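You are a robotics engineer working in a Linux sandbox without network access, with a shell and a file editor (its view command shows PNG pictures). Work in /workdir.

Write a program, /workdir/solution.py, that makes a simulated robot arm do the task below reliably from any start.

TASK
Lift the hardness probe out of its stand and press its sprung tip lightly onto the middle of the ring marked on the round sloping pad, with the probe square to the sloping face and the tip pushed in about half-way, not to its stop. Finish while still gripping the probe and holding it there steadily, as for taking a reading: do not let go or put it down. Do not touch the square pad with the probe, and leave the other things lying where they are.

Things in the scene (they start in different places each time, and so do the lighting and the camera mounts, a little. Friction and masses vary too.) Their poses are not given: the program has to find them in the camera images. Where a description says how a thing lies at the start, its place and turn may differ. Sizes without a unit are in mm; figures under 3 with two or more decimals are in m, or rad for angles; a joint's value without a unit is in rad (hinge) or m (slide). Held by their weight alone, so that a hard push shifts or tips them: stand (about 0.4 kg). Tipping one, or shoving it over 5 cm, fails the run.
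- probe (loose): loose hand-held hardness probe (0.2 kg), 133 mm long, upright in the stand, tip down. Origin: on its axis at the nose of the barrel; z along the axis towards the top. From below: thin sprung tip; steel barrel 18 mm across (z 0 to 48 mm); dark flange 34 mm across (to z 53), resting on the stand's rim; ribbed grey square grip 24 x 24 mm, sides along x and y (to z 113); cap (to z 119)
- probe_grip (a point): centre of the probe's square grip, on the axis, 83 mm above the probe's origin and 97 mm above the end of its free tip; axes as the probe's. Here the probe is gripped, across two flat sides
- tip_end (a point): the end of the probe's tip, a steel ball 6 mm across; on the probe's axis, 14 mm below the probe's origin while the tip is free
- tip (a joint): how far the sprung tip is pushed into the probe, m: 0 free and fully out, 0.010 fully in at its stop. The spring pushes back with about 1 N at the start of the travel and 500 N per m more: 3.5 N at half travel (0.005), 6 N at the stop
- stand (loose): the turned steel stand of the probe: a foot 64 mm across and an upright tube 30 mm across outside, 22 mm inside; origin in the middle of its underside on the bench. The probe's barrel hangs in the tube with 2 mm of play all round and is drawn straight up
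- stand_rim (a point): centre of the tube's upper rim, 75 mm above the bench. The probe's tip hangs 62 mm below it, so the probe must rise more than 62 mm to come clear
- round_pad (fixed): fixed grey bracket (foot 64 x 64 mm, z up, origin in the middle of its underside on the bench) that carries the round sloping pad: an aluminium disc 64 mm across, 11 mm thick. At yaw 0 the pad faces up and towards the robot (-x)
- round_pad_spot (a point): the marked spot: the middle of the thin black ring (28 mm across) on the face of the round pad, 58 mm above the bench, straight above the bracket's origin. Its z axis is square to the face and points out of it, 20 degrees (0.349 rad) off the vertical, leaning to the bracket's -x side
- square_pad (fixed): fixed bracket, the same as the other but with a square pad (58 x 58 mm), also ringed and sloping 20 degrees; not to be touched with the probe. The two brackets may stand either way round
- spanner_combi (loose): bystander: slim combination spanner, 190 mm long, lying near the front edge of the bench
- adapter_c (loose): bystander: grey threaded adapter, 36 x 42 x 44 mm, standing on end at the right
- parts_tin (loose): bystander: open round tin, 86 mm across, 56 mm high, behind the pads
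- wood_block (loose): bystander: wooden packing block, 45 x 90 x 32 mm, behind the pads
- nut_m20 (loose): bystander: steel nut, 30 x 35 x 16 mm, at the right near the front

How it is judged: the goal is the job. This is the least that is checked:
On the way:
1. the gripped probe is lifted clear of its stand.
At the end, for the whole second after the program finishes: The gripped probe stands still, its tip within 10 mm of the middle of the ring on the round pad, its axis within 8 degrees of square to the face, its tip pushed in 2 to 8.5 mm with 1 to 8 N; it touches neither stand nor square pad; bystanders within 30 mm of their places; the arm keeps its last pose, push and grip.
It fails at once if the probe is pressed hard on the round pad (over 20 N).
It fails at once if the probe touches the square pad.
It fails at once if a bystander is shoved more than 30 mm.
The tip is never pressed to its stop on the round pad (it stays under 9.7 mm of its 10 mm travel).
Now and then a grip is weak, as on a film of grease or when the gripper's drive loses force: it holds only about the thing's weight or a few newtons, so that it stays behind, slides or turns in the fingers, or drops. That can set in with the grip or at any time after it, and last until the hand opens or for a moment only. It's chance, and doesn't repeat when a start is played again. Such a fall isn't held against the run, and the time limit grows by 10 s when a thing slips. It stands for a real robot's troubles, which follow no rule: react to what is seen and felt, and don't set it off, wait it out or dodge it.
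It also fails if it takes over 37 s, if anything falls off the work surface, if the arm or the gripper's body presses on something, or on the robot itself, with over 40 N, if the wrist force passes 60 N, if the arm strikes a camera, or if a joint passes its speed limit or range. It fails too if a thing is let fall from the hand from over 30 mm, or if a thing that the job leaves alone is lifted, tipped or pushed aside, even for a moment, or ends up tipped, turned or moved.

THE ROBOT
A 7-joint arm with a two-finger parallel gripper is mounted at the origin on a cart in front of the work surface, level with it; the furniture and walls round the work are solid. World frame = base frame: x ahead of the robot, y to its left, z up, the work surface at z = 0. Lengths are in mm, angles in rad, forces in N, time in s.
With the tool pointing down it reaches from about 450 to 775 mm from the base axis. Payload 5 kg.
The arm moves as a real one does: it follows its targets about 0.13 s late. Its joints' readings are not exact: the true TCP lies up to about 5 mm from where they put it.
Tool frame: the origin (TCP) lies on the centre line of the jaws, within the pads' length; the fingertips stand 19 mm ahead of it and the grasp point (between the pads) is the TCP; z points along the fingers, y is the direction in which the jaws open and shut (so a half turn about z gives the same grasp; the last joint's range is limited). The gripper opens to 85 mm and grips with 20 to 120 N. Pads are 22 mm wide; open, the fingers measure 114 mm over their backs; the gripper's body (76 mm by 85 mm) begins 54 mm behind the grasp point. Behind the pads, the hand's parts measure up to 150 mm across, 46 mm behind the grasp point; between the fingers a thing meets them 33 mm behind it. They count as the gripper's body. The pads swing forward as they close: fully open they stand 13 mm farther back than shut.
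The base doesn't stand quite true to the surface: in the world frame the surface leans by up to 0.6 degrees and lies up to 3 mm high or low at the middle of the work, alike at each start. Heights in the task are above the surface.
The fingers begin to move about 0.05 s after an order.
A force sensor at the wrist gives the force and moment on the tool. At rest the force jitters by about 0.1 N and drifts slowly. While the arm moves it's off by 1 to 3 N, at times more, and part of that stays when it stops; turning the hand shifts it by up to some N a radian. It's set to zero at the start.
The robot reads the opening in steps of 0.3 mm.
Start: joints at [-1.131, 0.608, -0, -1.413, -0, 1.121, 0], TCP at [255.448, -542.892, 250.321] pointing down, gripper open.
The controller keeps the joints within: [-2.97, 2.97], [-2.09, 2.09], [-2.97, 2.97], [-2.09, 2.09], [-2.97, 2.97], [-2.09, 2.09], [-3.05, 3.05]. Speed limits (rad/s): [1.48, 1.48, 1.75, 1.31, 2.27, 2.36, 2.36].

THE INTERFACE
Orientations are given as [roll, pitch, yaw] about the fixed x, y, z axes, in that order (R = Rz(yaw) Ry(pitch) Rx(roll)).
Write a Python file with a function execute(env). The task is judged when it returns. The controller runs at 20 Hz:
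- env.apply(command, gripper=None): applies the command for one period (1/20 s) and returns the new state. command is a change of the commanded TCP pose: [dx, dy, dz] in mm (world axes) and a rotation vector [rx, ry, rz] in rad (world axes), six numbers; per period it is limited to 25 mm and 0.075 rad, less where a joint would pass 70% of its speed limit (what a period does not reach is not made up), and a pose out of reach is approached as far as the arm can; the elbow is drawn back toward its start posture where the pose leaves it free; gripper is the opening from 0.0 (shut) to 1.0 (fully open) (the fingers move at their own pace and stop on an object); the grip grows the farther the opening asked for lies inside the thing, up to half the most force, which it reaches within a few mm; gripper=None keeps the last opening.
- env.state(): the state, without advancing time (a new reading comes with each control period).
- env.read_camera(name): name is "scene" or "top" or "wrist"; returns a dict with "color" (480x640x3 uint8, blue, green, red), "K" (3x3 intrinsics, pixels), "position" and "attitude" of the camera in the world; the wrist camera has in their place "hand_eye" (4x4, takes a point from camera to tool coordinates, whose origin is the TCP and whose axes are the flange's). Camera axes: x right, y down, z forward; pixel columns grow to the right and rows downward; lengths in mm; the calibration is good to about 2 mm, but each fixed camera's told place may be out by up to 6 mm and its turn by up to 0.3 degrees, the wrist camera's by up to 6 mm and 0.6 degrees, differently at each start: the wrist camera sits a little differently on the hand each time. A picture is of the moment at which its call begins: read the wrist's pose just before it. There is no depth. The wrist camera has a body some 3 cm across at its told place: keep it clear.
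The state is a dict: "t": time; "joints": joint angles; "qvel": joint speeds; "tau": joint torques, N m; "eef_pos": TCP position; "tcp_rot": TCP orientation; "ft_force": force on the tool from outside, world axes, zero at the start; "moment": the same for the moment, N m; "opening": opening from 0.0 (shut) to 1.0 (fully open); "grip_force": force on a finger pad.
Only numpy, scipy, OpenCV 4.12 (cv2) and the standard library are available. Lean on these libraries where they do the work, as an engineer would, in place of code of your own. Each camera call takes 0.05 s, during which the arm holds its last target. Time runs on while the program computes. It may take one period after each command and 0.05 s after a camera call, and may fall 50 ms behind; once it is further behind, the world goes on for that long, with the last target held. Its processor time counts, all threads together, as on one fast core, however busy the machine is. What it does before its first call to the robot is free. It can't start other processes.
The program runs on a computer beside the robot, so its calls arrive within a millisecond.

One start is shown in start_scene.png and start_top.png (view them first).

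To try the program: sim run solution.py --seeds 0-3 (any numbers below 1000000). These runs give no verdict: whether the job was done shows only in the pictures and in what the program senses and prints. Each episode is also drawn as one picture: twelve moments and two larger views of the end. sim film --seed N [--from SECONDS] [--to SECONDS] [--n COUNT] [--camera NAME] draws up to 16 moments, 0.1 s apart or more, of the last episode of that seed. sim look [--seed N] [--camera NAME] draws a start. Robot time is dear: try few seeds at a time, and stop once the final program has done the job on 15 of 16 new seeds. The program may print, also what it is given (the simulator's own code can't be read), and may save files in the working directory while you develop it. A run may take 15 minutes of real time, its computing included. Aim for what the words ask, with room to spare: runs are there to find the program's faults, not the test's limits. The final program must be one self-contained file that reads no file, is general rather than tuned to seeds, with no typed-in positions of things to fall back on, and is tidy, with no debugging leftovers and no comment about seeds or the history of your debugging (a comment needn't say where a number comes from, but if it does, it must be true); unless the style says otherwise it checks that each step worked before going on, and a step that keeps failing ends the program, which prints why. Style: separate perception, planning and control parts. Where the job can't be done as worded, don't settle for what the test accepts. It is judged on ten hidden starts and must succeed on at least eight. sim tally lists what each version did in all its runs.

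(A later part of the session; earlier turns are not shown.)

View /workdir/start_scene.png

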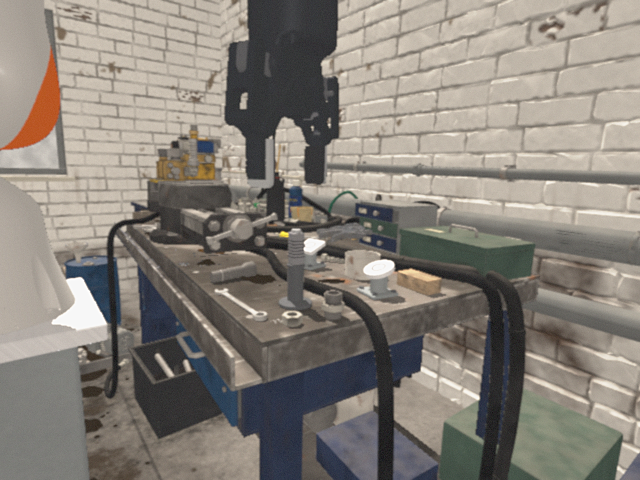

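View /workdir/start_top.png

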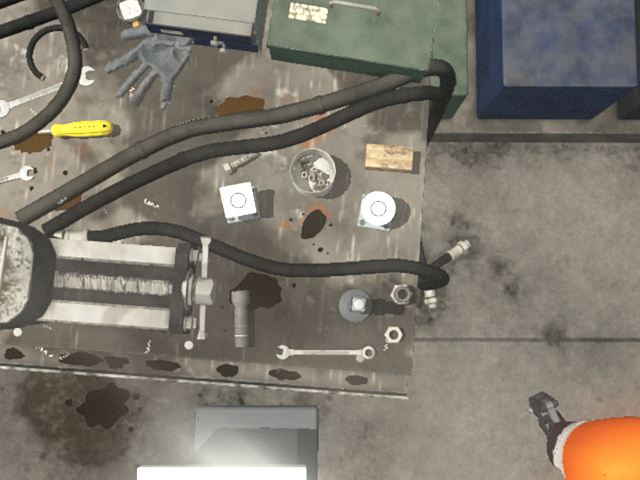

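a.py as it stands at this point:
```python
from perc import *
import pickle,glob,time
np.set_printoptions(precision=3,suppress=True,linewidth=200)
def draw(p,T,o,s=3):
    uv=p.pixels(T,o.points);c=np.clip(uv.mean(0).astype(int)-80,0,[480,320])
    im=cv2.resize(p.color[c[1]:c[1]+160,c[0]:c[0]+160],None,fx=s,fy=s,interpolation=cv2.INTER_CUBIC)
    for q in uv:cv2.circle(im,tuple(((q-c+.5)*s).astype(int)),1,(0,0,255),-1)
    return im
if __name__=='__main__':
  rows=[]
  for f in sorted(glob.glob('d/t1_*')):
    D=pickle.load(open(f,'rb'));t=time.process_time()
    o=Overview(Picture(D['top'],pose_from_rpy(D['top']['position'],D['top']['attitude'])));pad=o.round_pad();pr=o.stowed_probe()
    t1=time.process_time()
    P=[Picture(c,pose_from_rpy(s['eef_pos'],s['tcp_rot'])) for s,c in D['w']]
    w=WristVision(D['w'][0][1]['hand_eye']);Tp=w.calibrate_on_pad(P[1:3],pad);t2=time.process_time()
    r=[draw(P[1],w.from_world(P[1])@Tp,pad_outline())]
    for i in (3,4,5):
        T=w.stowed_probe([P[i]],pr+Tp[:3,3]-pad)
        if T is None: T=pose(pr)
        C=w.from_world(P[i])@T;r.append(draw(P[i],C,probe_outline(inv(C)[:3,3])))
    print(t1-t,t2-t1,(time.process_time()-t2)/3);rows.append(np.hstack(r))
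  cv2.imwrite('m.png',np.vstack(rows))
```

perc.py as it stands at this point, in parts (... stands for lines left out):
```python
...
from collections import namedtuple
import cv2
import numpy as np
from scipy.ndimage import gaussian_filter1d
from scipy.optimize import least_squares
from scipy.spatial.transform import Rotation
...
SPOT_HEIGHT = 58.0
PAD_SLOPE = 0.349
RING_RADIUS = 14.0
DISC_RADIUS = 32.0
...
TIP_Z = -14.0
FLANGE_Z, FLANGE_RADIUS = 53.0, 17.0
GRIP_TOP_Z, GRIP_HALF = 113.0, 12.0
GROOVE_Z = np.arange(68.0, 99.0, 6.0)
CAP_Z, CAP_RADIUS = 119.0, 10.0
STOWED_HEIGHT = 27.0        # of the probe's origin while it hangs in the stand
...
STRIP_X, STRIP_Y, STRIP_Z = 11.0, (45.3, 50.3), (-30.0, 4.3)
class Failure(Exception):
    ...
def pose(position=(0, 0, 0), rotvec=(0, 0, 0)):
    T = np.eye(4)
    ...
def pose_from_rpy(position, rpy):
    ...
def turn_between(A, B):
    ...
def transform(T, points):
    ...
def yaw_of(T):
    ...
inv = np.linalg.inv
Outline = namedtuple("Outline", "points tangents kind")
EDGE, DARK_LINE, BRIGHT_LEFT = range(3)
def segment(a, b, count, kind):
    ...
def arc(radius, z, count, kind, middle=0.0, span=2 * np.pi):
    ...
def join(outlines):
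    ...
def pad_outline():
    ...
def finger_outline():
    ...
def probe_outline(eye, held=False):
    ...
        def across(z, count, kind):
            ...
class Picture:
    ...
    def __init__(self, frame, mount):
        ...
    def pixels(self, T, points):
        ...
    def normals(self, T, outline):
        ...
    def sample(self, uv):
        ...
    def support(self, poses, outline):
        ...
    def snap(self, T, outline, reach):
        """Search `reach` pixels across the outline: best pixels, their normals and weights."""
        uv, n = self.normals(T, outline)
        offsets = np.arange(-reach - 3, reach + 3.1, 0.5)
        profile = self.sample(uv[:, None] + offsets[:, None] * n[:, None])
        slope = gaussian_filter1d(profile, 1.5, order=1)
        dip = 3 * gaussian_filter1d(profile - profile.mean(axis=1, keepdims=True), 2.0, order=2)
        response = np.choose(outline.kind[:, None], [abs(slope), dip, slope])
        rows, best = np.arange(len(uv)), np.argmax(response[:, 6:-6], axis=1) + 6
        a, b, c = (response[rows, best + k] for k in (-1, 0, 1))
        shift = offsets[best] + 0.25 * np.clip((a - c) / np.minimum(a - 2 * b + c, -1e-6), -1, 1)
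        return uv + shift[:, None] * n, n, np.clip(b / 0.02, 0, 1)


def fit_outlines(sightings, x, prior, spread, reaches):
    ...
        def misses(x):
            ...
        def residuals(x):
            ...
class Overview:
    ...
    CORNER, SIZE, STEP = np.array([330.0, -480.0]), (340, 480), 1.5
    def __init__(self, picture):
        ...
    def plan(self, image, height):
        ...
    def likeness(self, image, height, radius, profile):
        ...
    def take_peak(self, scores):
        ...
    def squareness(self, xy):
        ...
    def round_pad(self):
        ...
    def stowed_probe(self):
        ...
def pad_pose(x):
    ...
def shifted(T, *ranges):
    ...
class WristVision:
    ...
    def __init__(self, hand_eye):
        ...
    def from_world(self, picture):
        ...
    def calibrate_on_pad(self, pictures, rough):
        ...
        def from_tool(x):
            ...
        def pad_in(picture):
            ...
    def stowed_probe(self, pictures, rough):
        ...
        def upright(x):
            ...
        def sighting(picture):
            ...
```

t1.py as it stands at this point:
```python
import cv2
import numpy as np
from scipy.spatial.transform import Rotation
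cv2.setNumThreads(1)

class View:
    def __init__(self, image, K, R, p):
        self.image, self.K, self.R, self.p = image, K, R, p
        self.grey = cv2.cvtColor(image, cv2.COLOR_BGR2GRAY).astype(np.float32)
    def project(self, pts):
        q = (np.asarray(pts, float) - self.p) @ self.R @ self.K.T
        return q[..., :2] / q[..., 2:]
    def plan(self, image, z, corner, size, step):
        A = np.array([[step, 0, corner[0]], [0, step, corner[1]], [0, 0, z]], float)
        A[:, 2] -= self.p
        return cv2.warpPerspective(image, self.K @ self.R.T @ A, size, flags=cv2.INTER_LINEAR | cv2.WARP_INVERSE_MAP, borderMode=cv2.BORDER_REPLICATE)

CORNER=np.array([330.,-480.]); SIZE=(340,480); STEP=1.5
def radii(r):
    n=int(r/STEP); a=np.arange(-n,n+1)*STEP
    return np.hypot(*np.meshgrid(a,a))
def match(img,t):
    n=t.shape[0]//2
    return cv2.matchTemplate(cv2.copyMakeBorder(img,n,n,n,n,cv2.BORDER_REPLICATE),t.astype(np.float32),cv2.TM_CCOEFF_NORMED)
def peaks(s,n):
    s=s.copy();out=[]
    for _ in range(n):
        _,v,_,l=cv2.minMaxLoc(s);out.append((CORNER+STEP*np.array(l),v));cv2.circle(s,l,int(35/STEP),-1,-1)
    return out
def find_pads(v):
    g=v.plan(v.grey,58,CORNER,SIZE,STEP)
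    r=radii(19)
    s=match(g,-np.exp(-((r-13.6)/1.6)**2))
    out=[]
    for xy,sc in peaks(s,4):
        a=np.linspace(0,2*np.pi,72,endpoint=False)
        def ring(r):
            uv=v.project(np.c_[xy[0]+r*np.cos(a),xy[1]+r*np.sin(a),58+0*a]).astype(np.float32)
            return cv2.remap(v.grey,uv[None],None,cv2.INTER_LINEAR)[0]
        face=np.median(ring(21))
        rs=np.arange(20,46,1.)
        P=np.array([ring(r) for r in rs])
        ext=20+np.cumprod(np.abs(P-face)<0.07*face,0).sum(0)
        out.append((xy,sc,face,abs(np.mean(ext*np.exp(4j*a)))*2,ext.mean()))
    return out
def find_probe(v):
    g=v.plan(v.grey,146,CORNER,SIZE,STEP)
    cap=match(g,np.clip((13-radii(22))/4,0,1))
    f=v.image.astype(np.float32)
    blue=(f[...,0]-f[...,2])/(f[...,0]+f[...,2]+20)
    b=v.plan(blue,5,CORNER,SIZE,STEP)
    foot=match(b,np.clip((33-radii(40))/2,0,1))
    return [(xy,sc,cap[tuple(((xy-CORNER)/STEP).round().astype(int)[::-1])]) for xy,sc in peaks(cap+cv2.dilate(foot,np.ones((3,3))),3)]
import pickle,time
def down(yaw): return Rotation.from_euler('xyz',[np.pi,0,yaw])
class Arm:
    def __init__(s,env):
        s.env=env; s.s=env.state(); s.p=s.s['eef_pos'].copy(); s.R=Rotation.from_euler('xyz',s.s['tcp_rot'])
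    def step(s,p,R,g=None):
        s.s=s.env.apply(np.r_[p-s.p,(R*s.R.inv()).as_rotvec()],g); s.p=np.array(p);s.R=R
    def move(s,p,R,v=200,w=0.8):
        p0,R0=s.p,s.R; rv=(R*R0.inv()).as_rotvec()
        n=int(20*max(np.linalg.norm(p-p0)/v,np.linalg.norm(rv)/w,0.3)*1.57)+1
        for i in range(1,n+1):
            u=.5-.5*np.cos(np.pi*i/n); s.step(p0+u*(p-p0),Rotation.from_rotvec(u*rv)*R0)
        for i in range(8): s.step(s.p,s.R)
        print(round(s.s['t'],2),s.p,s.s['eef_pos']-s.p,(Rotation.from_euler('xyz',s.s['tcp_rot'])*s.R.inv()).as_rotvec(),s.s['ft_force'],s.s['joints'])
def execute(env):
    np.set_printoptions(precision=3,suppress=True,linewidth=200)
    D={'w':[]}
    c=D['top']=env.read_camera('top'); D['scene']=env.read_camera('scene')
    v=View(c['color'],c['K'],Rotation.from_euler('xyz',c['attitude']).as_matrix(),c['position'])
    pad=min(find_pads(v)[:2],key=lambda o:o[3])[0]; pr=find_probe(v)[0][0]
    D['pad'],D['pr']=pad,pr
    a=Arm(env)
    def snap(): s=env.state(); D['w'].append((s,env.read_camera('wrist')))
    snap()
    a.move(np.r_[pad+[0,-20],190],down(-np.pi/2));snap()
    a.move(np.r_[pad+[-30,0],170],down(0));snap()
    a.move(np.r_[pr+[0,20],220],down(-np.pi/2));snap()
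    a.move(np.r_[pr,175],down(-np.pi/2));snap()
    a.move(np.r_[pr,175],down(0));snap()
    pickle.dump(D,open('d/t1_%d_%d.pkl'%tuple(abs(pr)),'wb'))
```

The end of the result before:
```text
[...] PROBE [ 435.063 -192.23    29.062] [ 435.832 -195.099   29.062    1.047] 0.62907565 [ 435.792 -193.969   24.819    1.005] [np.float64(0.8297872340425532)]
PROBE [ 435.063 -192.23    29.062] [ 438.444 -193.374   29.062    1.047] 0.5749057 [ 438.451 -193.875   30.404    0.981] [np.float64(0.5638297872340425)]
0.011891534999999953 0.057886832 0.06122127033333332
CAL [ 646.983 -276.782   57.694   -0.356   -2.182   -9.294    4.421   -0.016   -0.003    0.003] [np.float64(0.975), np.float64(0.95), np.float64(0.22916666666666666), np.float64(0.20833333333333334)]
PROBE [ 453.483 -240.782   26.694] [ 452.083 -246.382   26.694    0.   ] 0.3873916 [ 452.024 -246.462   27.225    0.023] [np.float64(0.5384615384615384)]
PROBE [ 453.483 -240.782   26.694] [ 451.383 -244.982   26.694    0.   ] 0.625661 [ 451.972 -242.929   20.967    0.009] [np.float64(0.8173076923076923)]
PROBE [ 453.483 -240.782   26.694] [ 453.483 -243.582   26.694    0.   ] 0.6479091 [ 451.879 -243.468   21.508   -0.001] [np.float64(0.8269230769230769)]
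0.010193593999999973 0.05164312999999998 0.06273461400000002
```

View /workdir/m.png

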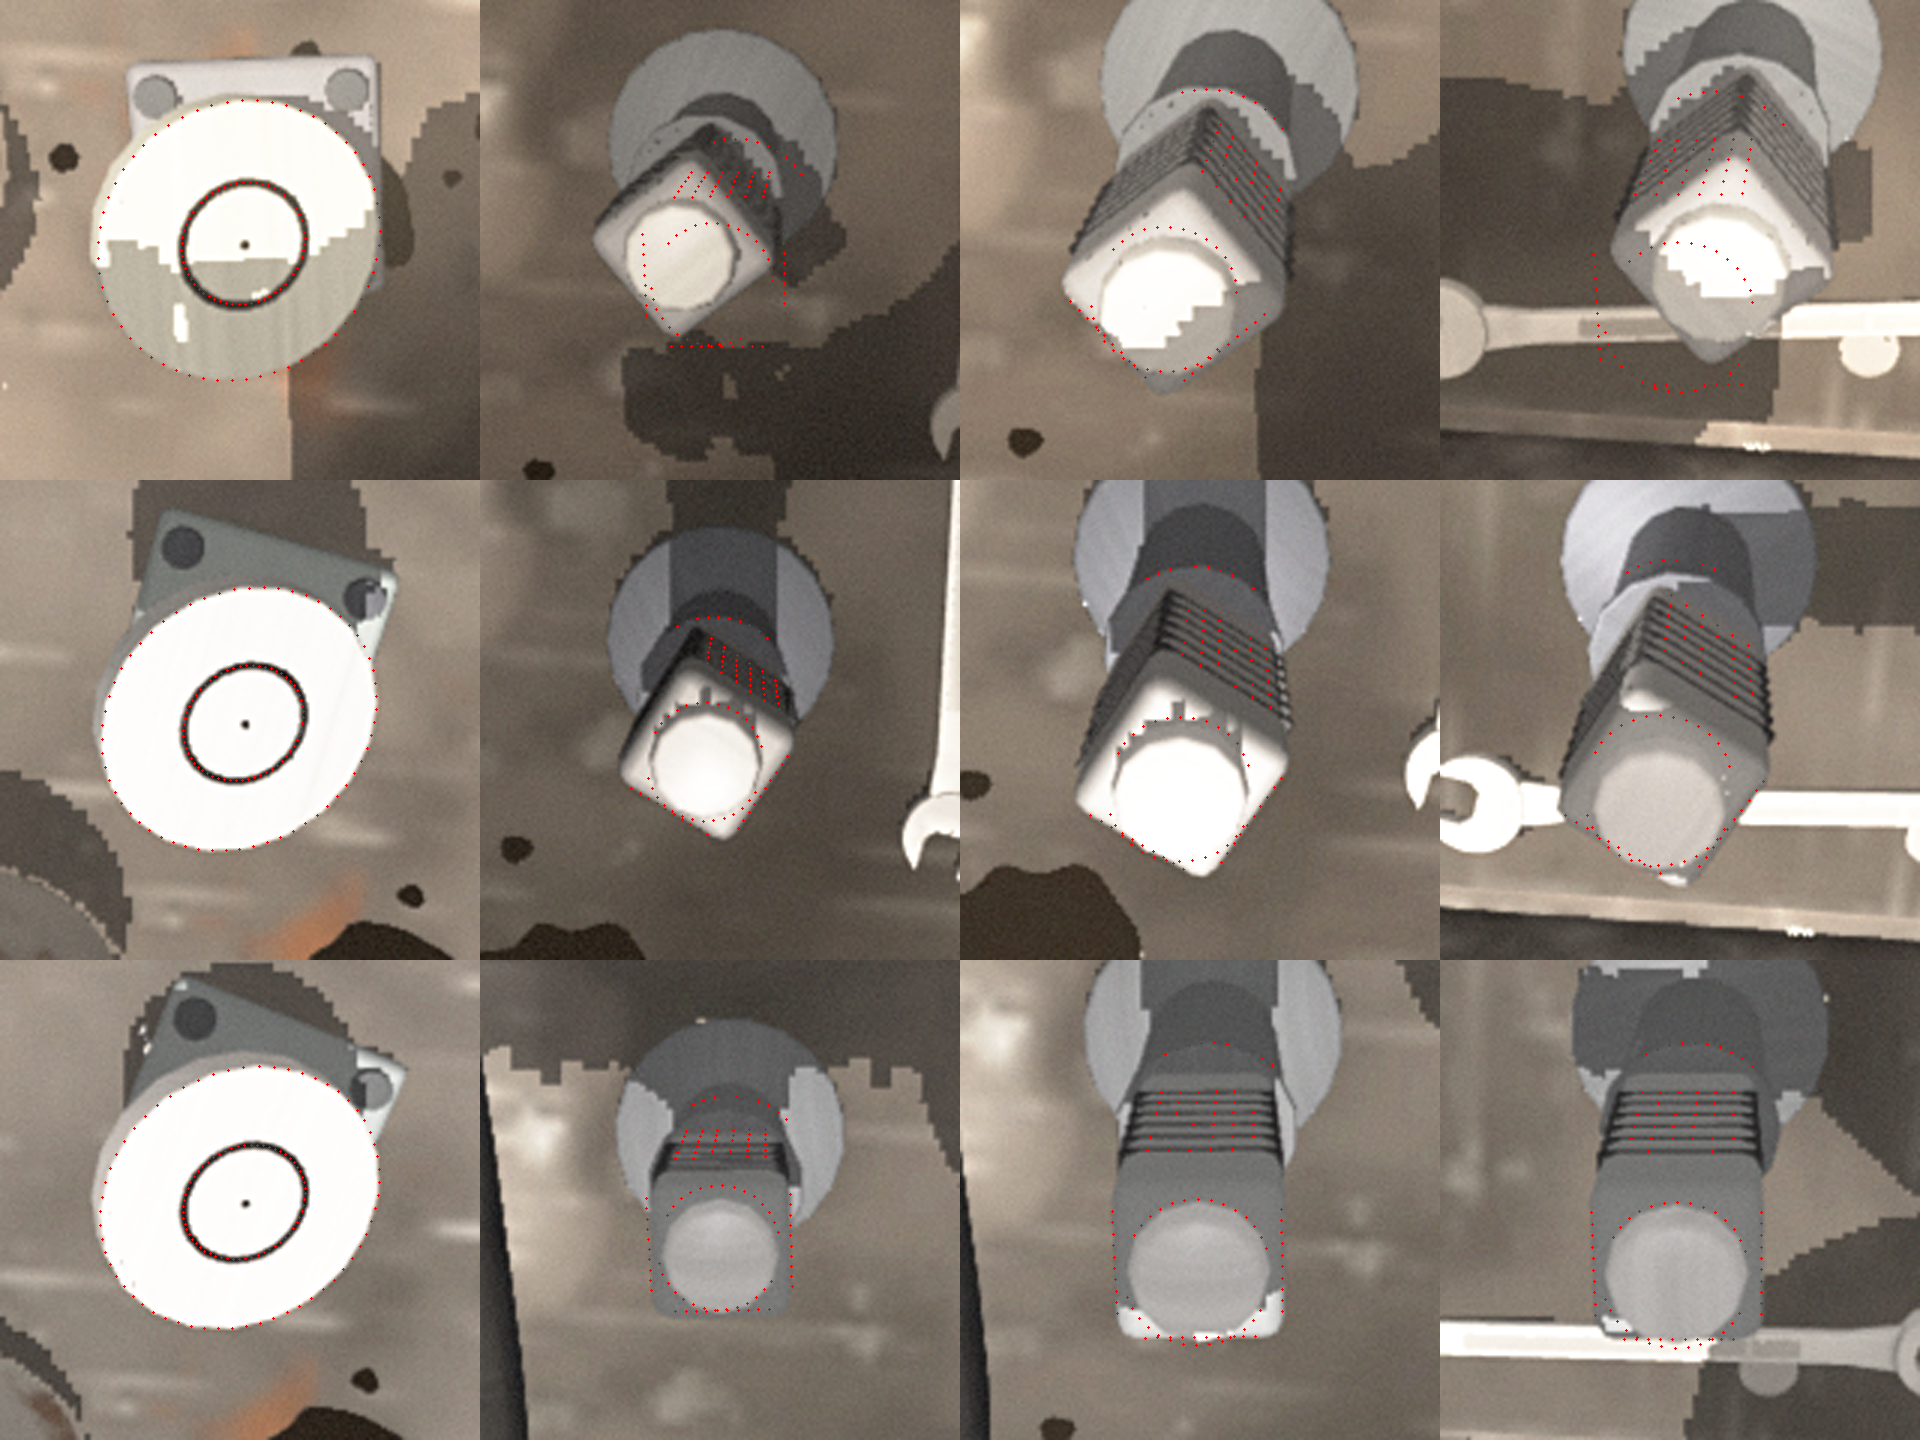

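```bash
cd /workdir; sed -i 's/BRIGHT_LEFT/BRIGHT_RIGHT/g; s/np.choose(outline.kind\[:, None\], \[abs(slope), dip, slope\])/np.choose(outline.kind[:, None], [abs(slope), dip, -slope])/' perc.py; OMP_NUM_THREADS=1 python3 a.py
```

View /workdir/m.png

```text
CAL [ 628.022 -170.513   58.873    0.034    3.865   -3.745    0.395    0.      -0.004    0.006] [np.float64(0.9583333333333334), np.float64(0.9916666666666667), np.float64(0.9791666666666666), np.float64(1.0)]
PROBE [ 439.022 -232.013   27.873] [ 437.796 -231.04    27.873    0.436] 0.78909236 [ 440.674 -225.24     4.838    0.651] [np.float64(0.6379310344827587)]
PROBE [ 439.022 -232.013   27.873] [ 440.291 -232.604   27.873    1.134] 0.51495636 [ 440.574 -231.764   25.658    1.226] [np.float64(0.49038461538461536)]
PROBE [ 439.022 -232.013   27.873] [ 439.022 -233.413   27.873    0.   ] 0.50432265 [ 438.659 -233.488   27.138    0.034] [np.float64(0.5)]
0.013877896 0.05459158099999997 0.05775885866666667
CAL [ 660.31  -274.929   60.388   -0.273   -1.156   -6.18    -1.894   -0.006   -0.007   -0.006] [np.float64(0.9833333333333333), np.float64(0.975), np.float64(0.875), np.float64(0.875)]
PROBE [ 435.31  -192.429   29.388] [ 434.794 -195.354   29.388    0.611] 0.7971634 [ 434.846 -193.901   23.791    1.004] [np.float64(0.603448275862069)]
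PROBE [ 435.31  -192.429   29.388] [ 434.851 -195.526   29.388    0.96 ] 0.7195655 [ 435.029 -194.045   25.102    1.   ] [np.float64(0.851063829787234)]
PROBE [ 435.31  -192.429   29.388] [ 438.177 -194.437   29.388    0.96 ] 0.61882603 [ 435.469 -194.43    25.04     0.862] [np.float64(0.5638297872340425)]
0.010627283999999959 0.05514936199999998 0.059169592666666694
CAL [ 647.168 -277.376   57.858   -0.401   -1.516   -5.178    3.288    0.001   -0.004    0.02 ] [np.float64(0.9666666666666667), np.float64(0.9166666666666666), np.float64(0.8541666666666666), np.float64(0.8541666666666666)]
PROBE [ 453.668 -241.376   26.858] [ 450.859 -245.906   26.858    0.611] 0.4893863 [ 451.963 -241.056   11.774    0.275] [np.float64(0.7413793103448276)]
PROBE [ 453.668 -241.376   26.858] [ 451.568 -244.176   26.858    0.   ] 0.7150954 [ 451.93  -243.113   23.733   -0.011] [np.float64(0.7788461538461539)]
PROBE [ 453.668 -241.376   26.858] [ 452.968 -243.476   26.858    0.   ] 0.7031498 [ 452.162 -243.48    24.49    -0.019] [np.float64(0.7596153846153846)]
0.009027543999999943 0.059076842000000074 0.05682418199999998
```

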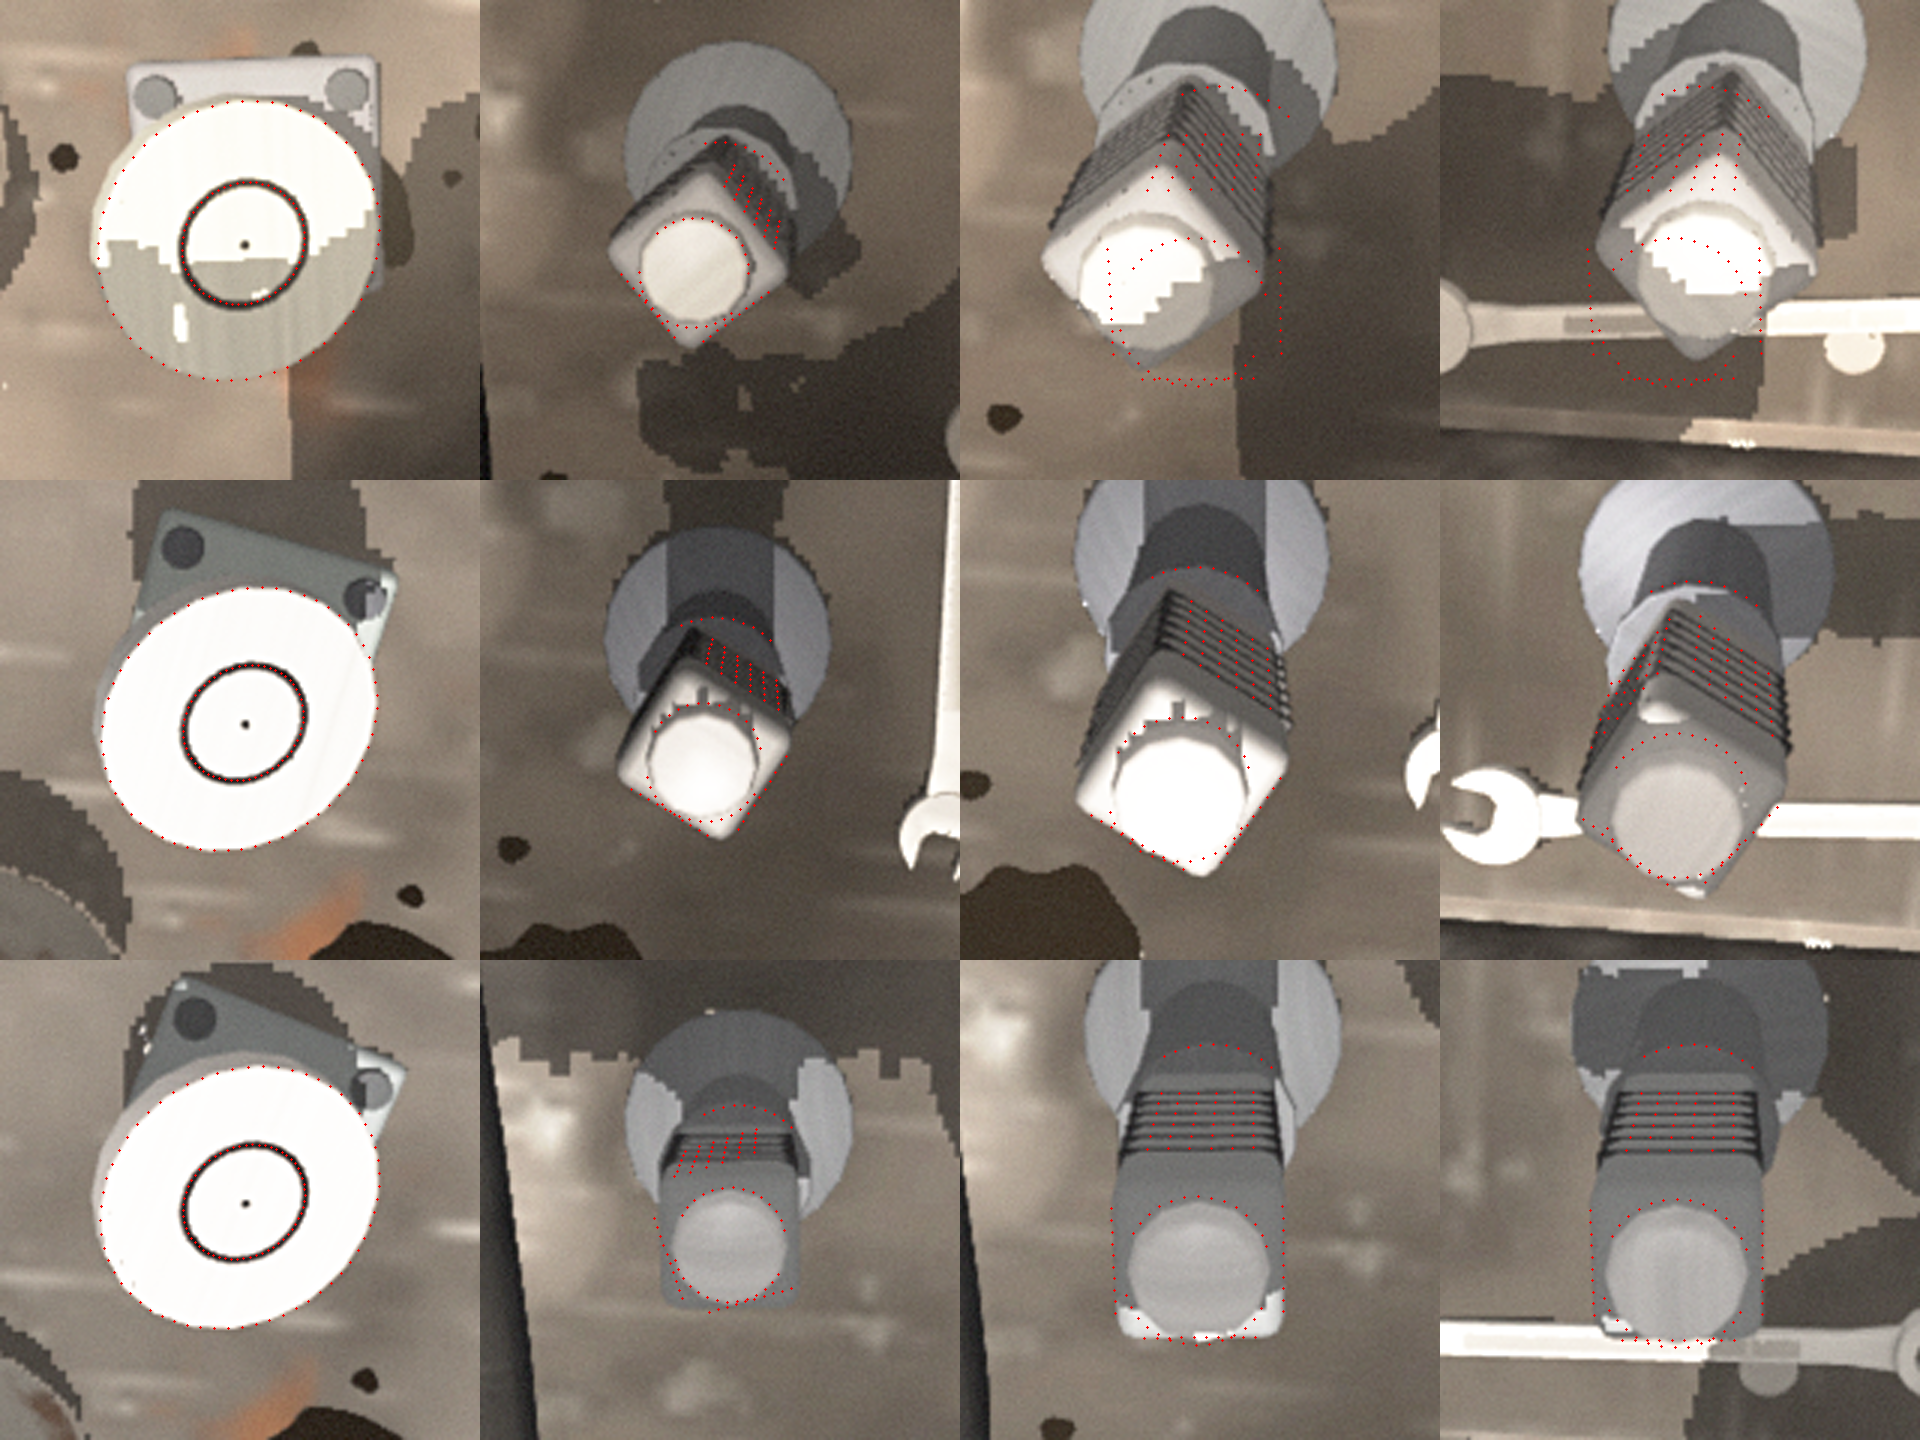

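```bash
cd /workdir; python3 - <<'E'
s=open('t1.py').read()
s=s[:s.index('def execute')]
s=s.replace("s.p=np.array(p);s.R=R","s.p=np.array(p);s.R=R;LOG.append(s.s)").replace("v=200,w=0.8","v=300,w=1.2")
s+='''
LOG=[]
def execute(env):
    np.set_printoptions(precision=3,suppress=True,linewidth=200)
    D={'w':[],'log':LOG}
    a=Arm(env)
    def snap(): s=env.state(); D['w'].append((s,env.read_camera('wrist')))
    pr=np.array([452,-243.4]);pad=np.array([647,-277.,60])
    a.move(np.r_[pad[:2]+[-30,0],170],down(0));snap()
    a.move(np.r_[pad[:2]+[0,-20],190],down(-np.pi/2));snap()
    R=down(-np.pi/2)
    a.move(np.r_[pr+[0,-20],175],R);snap()
    a.move(np.r_[pr+[0,-55],165],R*Rotation.from_rotvec([0,-.55,0]));snap()
    a.move(np.r_[pr,170],R);snap()
    a.move(np.r_[pr,119],R);snap()
    for i in range(20):a.step(a.p,a.R,0.0)
    snap()
    a.move(np.r_[pr,210],R,v=150);snap()
    Rp=Rotation.from_euler('z',-.37)*Rotation.from_euler('y',-.349);n=Rp.apply([0,0,1]);R=Rp*down(-np.pi/2)
    a.move(pad+n*(106+35),R);snap()
    a.move(pad+n*(106+8),R,v=60);snap()
    for i in range(10):a.step(a.p,a.R)
    f0=np.mean([l['ft_force'] for l in LOG[-8:]],0)@n
    for i in range(90):
        a.step(a.p-.25*n,R);f=a.s['ft_force']@n-f0
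        if f>3.2:break
    for i in range(20):a.step(a.p,a.R)
    snap();D['n']=n;D['pad']=pad
    D['scene']=env.read_camera('scene')
    pickle.dump(D,open('d/t2.pkl','wb'))
'''
open('t2.py','w').write(s)
E
sim run t2.py --seeds 0; cat > b.py <<'E'
import pickle,cv2,numpy as np
np.set_printoptions(precision=2,suppress=True,linewidth=200)
D=pickle.load(open('d/t2.pkl','rb'))
I=[w[1]['color'] for w in D['w']]
cv2.imwrite('m.png',np.vstack([np.hstack(I[2:5]),np.hstack(I[5:8]),np.hstack(I[8:11])]))
for l in D['log'][::2]:
  if l['t']>11:print(round(l['t'],2),round((l['eef_pos']-D['pad'])@D['n']-106,2),l['ft_force'],round(l['ft_force']@D['n'],2),l['moment'],round(l['grip_force'],1),round(l['opening']*85,1))
E
python3 b.py
```

View /workdir/m.png

```text
seed 0: ran (20.1 s)
  peaks (forces smoothed over 0.04 s; joint_speed as a share of its limit): {'wrist_N': 5.09, 'joint_speed': 0.7}
  printed:
    2.8 [ 617. -277.  170.] [-0.011  0.011 -0.011] [0. 0. 0.] [-1.05  -0.492 -0.285] [-0.511  0.872  0.164 -1.176 -0.141  1.104 -0.342]
    5.35 [ 647. -297.  190.] [-0.009  0.001 -0.011] [0. 0. 0.] [ 0.174 -0.039  0.096] [-0.367  0.936 -0.134 -0.996  0.115  1.216  1.084]
    6.85 [ 452.  -263.4  175. ] [13.511 -2.467  1.071] [-0.  0. -0.] [ 0.412  0.205 -0.117] [-0.445  0.578 -0.1   -1.689  0.071  0.878  0.997]
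    8.05 [ 452.  -298.4  165. ] [13.484 -2.455  1.056] [-0.  0. -0.] [0.643 0.177 0.273] [-0.828  0.861  0.104 -1.323  0.323  1.36   0.693]
    9.25 [ 452.  -243.4  170. ] [13.479 -2.475  1.07 ] [ 0.  0. -0.] [-0.034 -0.45   0.008] [-0.461  0.566 -0.033 -1.723  0.024  0.853  1.066]
    10.2 [ 452.  -243.4  119. ] [13.472 -2.457  1.079] [ 0.  0. -0.] [ 0.164 -0.236  0.126] [-0.469  0.652 -0.022 -1.743  0.02   0.747  1.069]
    12.7 [ 452.  -243.4  210. ] [13.429 -2.428  0.97 ] [ 0.  0. -0.] [ 0.666  0.088 -2.809] [-0.478  0.506 -0.011 -1.696  0.007  0.94   1.08 ]
    13.95 [ 602.047 -259.564  192.5  ] [13.342 -2.388  0.914] [0. 0. 0.] [ 0.361 -0.093 -2.27 ] [-0.367  0.645 -0.059 -1.566  0.088  0.584  1.468]
    15.15 [ 610.655 -262.903  167.128] [13.369 -2.399  0.921] [ 0.  0. -0.] [ 0.411 -0.488 -2.296] [-0.384  0.699 -0.034 -1.547  0.066  0.548  1.484]
seed 0 drawn, picture: /workdir/pics/film_5_0.png
1 run
11.05 12.25 [-1.21  0.23  4.69] 4.82 [0.09 0.3  0.02] 59.1 23.4
11.15 12.25 [-1.2   0.23  4.48] 4.62 [0.09 0.28 0.  ] 59.1 23.4
11.25 12.25 [-1.21  0.12  4.64] 4.76 [0.09 0.29 0.  ] 59.1 23.4
11.4 12.4 [-0.37 -0.43 -2.85] -2.61 [-0.05  0.13 -0.  ] 58.8 23.4
11.5 14.38 [ 0.07 -0.1  -4.26] -4.04 [-0.01  0.01  0.  ] 58.8 23.4
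11.6 19.78 [-0.23 -0.15 -3.32] -3.06 [-0.01 -0.01 -0.  ] 58.8 23.4
11.7 28.47 [ 0.06 -0.53 -3.3 ] -3.18 [-0.    0.02 -0.01] 58.8 23.4
11.8 39.72 [ 0.07  0.   -3.04] -2.88 [-0.01  0.08  0.01] 58.8 23.4
11.9 52.45 [ 0.89 -0.54 -2.99] -3.16 [-0.01 -0.    0.  ] 58.8 23.4
12.0 65.42 [ 0.58 -0.72 -3.01] -3.1 [-0.01 -0.02 -0.  ] 58.8 23.4
12.1 77.36 [ 0.28 -0.21 -2.5 ] -2.46 [-0.   -0.01 -0.01] 58.8 23.4
12.2 87.1 [ 0.42 -0.35 -1.26] -1.37 [-0.01  0.   -0.  ] 58.8 23.4
12.3 93.68 [ 0.02  0.25 -2.  ] -1.85 [-0.01 -0.01  0.01] 58.8 23.4
12.4 96.65 [-0.22  0.01 -2.26] -2.05 [-0.01 -0.01 -0.  ] 58.8 23.4
12.5 97.42 [ 0.67  0.02 -2.56] -2.62 [-0.02 -0.02  0.  ] 58.8 23.4
12.6 97.58 [ 0.81  0.01 -2.63] -2.73 [-0.01 -0.02 -0.02] 58.8 23.4
12.7 97.61 [ 0.67  0.09 -2.81] -2.84 [-0.01 -0.03  0.  ] 58.8 23.4
12.85 97.38 [-0.72  0.04 -2.39] -2.01 [0.01 0.07 0.  ] 58.8 23.4
12.95 94.87 [-1.3  -0.69 -1.91] -1.46 [-0.    0.15 -0.  ] 58.8 23.4
13.05 88.44 [-0.91 -0.54 -1.96] -1.62 [0.03 0.17 0.  ] 58.8 23.4
13.15 78.48 [ 0.42 -0.47 -2.48] -2.52 [ 0.05  0.21 -0.  ] 58.9 23.4
13.25 66.42 [ 0.32  0.05 -2.54] -2.49 [ 0.06  0.26 -0.01] 58.8 23.4
13.35 54.09 [ 2.31 -0.52 -2.19] -2.86 [0.1  0.28 0.01] 58.8 23.4
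13.45 43.34 [ 1.59  0.57 -1.33] -1.69 [0.14 0.31 0.01] 58.8 23.4
13.55 35.88 [ 2.14  0.1  -2.87] -3.37 [ 0.16  0.32 -0.  ] 58.8 23.4
13.65 32.39 [ 1.11 -0.56 -3.24] -3.47 [ 0.19  0.43 -0.  ] 58.8 23.4
13.75 31.51 [ 1.01 -0.33 -2.5 ] -2.71 [0.18 0.47 0.02] 58.8 23.4
13.85 31.35 [ 0.72 -0.23 -2.28] -2.4 [ 0.19  0.5  -0.01] 58.8 23.4
13.95 31.31 [ 0.36 -0.09 -2.27] -2.26 [ 0.2   0.51 -0.  ] 58.8 23.4
14.1 31.19 [ 0.26 -0.01 -1.67] -1.66 [0.2  0.51 0.01] 58.9 23.4
14.2 30.07 [ 0.38 -0.19 -1.87] -1.9 [ 0.18  0.51 -0.01] 58.9 23.4
14.3 27.16 [ 0.39 -0.16 -1.85] -1.88 [ 0.21  0.53 -0.01] 58.9 23.4
14.4 22.7 [ 0.95 -1.19 -2.13] -2.45 [0.18 0.49 0.  ] 58.9 23.4
14.5 17.41 [ 0.64  0.13 -1.81] -1.89 [0.2  0.5  0.01] 58.9 23.4
14.6 12.18 [ 0.77 -0.31 -2.6 ] -2.73 [0.19 0.5  0.  ] 58.8 23.4
14.7 7.93 [ 0.77 -0.39 -3.03] -3.14 [ 0.2   0.51 -0.01] 58.8 23.4
14.8 5.38 [ 0.77 -0.58 -2.65] -2.81 [0.19 0.51 0.  ] 58.8 23.4
14.9 4.52 [ 0.64 -0.68 -2.44] -2.58 [ 0.19  0.5  -0.  ] 58.8 23.4
15.0 4.34 [ 0.63 -0.53 -2.4 ] -2.52 [ 0.21  0.5  -0.  ] 58.8 23.4
15.1 4.3 [ 0.83 -0.37 -2.2 ] -2.38 [0.19 0.5  0.01] 58.8 23.4
15.25 4.3 [ 0.66 -0.44 -2.1 ] -2.24 [ 0.19  0.5  -0.  ] 58.8 23.4
15.35 4.3 [ 0.65 -0.67 -2.13] -2.29 [0.19 0.5  0.01] 58.8 23.4
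15.45 4.3 [ 0.75 -0.45 -2.21] -2.38 [ 0.19  0.5  -0.01] 58.8 23.4
15.55 4.3 [ 0.65 -0.69 -2.39] -2.54 [0.19 0.51 0.01] 58.8 23.4
15.65 4.3 [ 0.77 -0.7  -2.29] -2.49 [ 0.19  0.48 -0.01] 58.8 23.4
15.75 4.3 [ 0.73 -0.64 -2.34] -2.51 [0.18 0.5  0.  ] 58.8 23.4
15.85 4.07 [ 0.43 -0.44 -2.16] -2.22 [ 0.19  0.51 -0.01] 58.8 23.4
15.95 3.63 [ 0.54 -0.05 -2.31] -2.34 [ 0.2   0.51 -0.  ] 58.8 23.4
16.05 3.14 [ 0.39 -0.36 -2.31] -2.34 [ 0.18  0.51 -0.01] 58.8 23.4
16.15 2.65 [ 0.5  -0.29 -2.49] -2.54 [ 0.18  0.51 -0.01] 58.8 23.4
16.25 2.14 [ 0.6  -0.45 -2.19] -2.31 [ 0.19  0.49 -0.  ] 58.8 23.4
16.35 1.64 [ 0.21 -0.42 -2.  ] -2.0 [ 0.2   0.5  -0.01] 58.8 23.4
16.45 1.14 [ 0.37 -0.35 -2.33] -2.35 [ 0.19  0.5  -0.01] 58.8 23.4
16.55 0.65 [ 0.17  0.13 -1.3 ] -1.26 [0.21 0.53 0.  ] 59.0 23.4
16.65 0.17 [-0.03  0.1  -1.19] -1.1 [0.22 0.56 0.01] 59.0 23.4
16.75 -0.32 [-0.35  0.25 -1.05] -0.84 [ 0.22  0.56 -0.  ] 59.0 23.4
16.85 -0.82 [-0.21  0.16 -0.7 ] -0.58 [0.23 0.58 0.  ] 59.1 23.4
16.95 -1.31 [-0.15 -0.39 -0.67] -0.63 [0.22 0.59 0.  ] 59.1 23.4
17.05 -1.8 [-0.22 -0.26 -0.05] -0.01 [0.23 0.58 0.  ] 59.1 23.4
17.15 -2.3 [-0.7  -0.08  0.12] 0.32 [ 0.22  0.61 -0.01] 59.2 23.4
17.25 -2.79 [-0.97 -0.01  0.18] 0.48 [ 0.23  0.63 -0.02] 59.2 23.4
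17.35 -3.29 [-0.65 -0.21  0.17] 0.34 [ 0.21  0.62 -0.02] 59.2 23.4
17.45 -3.79 [-1.07 -0.41  0.47] 0.73 [ 0.22  0.65 -0.02] 59.3 23.4
17.55 -4.28 [-1.03 -0.32  0.19] 0.46 [ 0.21  0.67 -0.02] 59.3 23.4
17.65 -4.78 [-1.39 -0.31  0.18] 0.58 [ 0.22  0.68 -0.02] 59.3 23.4
17.75 -5.26 [-1.63  0.15  0.76] 1.25 [ 0.24  0.69 -0.02] 59.3 23.4
17.85 -5.52 [-1.64  0.46  0.76] 1.3 [ 0.23  0.68 -0.01] 59.4 23.4
17.95 -5.59 [-1.61  0.4   1.  ] 1.5 [ 0.25  0.7  -0.02] 59.4 23.4
18.05 -5.6 [-1.49  0.29  1.13] 1.58 [ 0.24  0.7  -0.01] 59.4 23.4
18.15 -5.6 [-1.43  0.25  1.22] 1.63 [ 0.24  0.7  -0.02] 59.4 23.4
18.25 -5.61 [-1.64  0.26  1.3 ] 1.78 [ 0.24  0.69 -0.  ] 59.4 23.4
18.35 -5.6 [-1.55  0.29  1.03] 1.5 [ 0.24  0.69 -0.01] 59.4 23.4
18.45 -5.61 [-1.63  0.22  1.1 ] 1.58 [0.25 0.7  0.  ] 59.4 23.4
18.55 -5.6 [-1.49  0.36  1.2 ] 1.65 [ 0.23  0.69 -0.  ] 59.4 23.4
18.65 -5.61 [-1.5   0.39  1.  ] 1.46 [ 0.25  0.69 -0.01] 59.4 23.4
```

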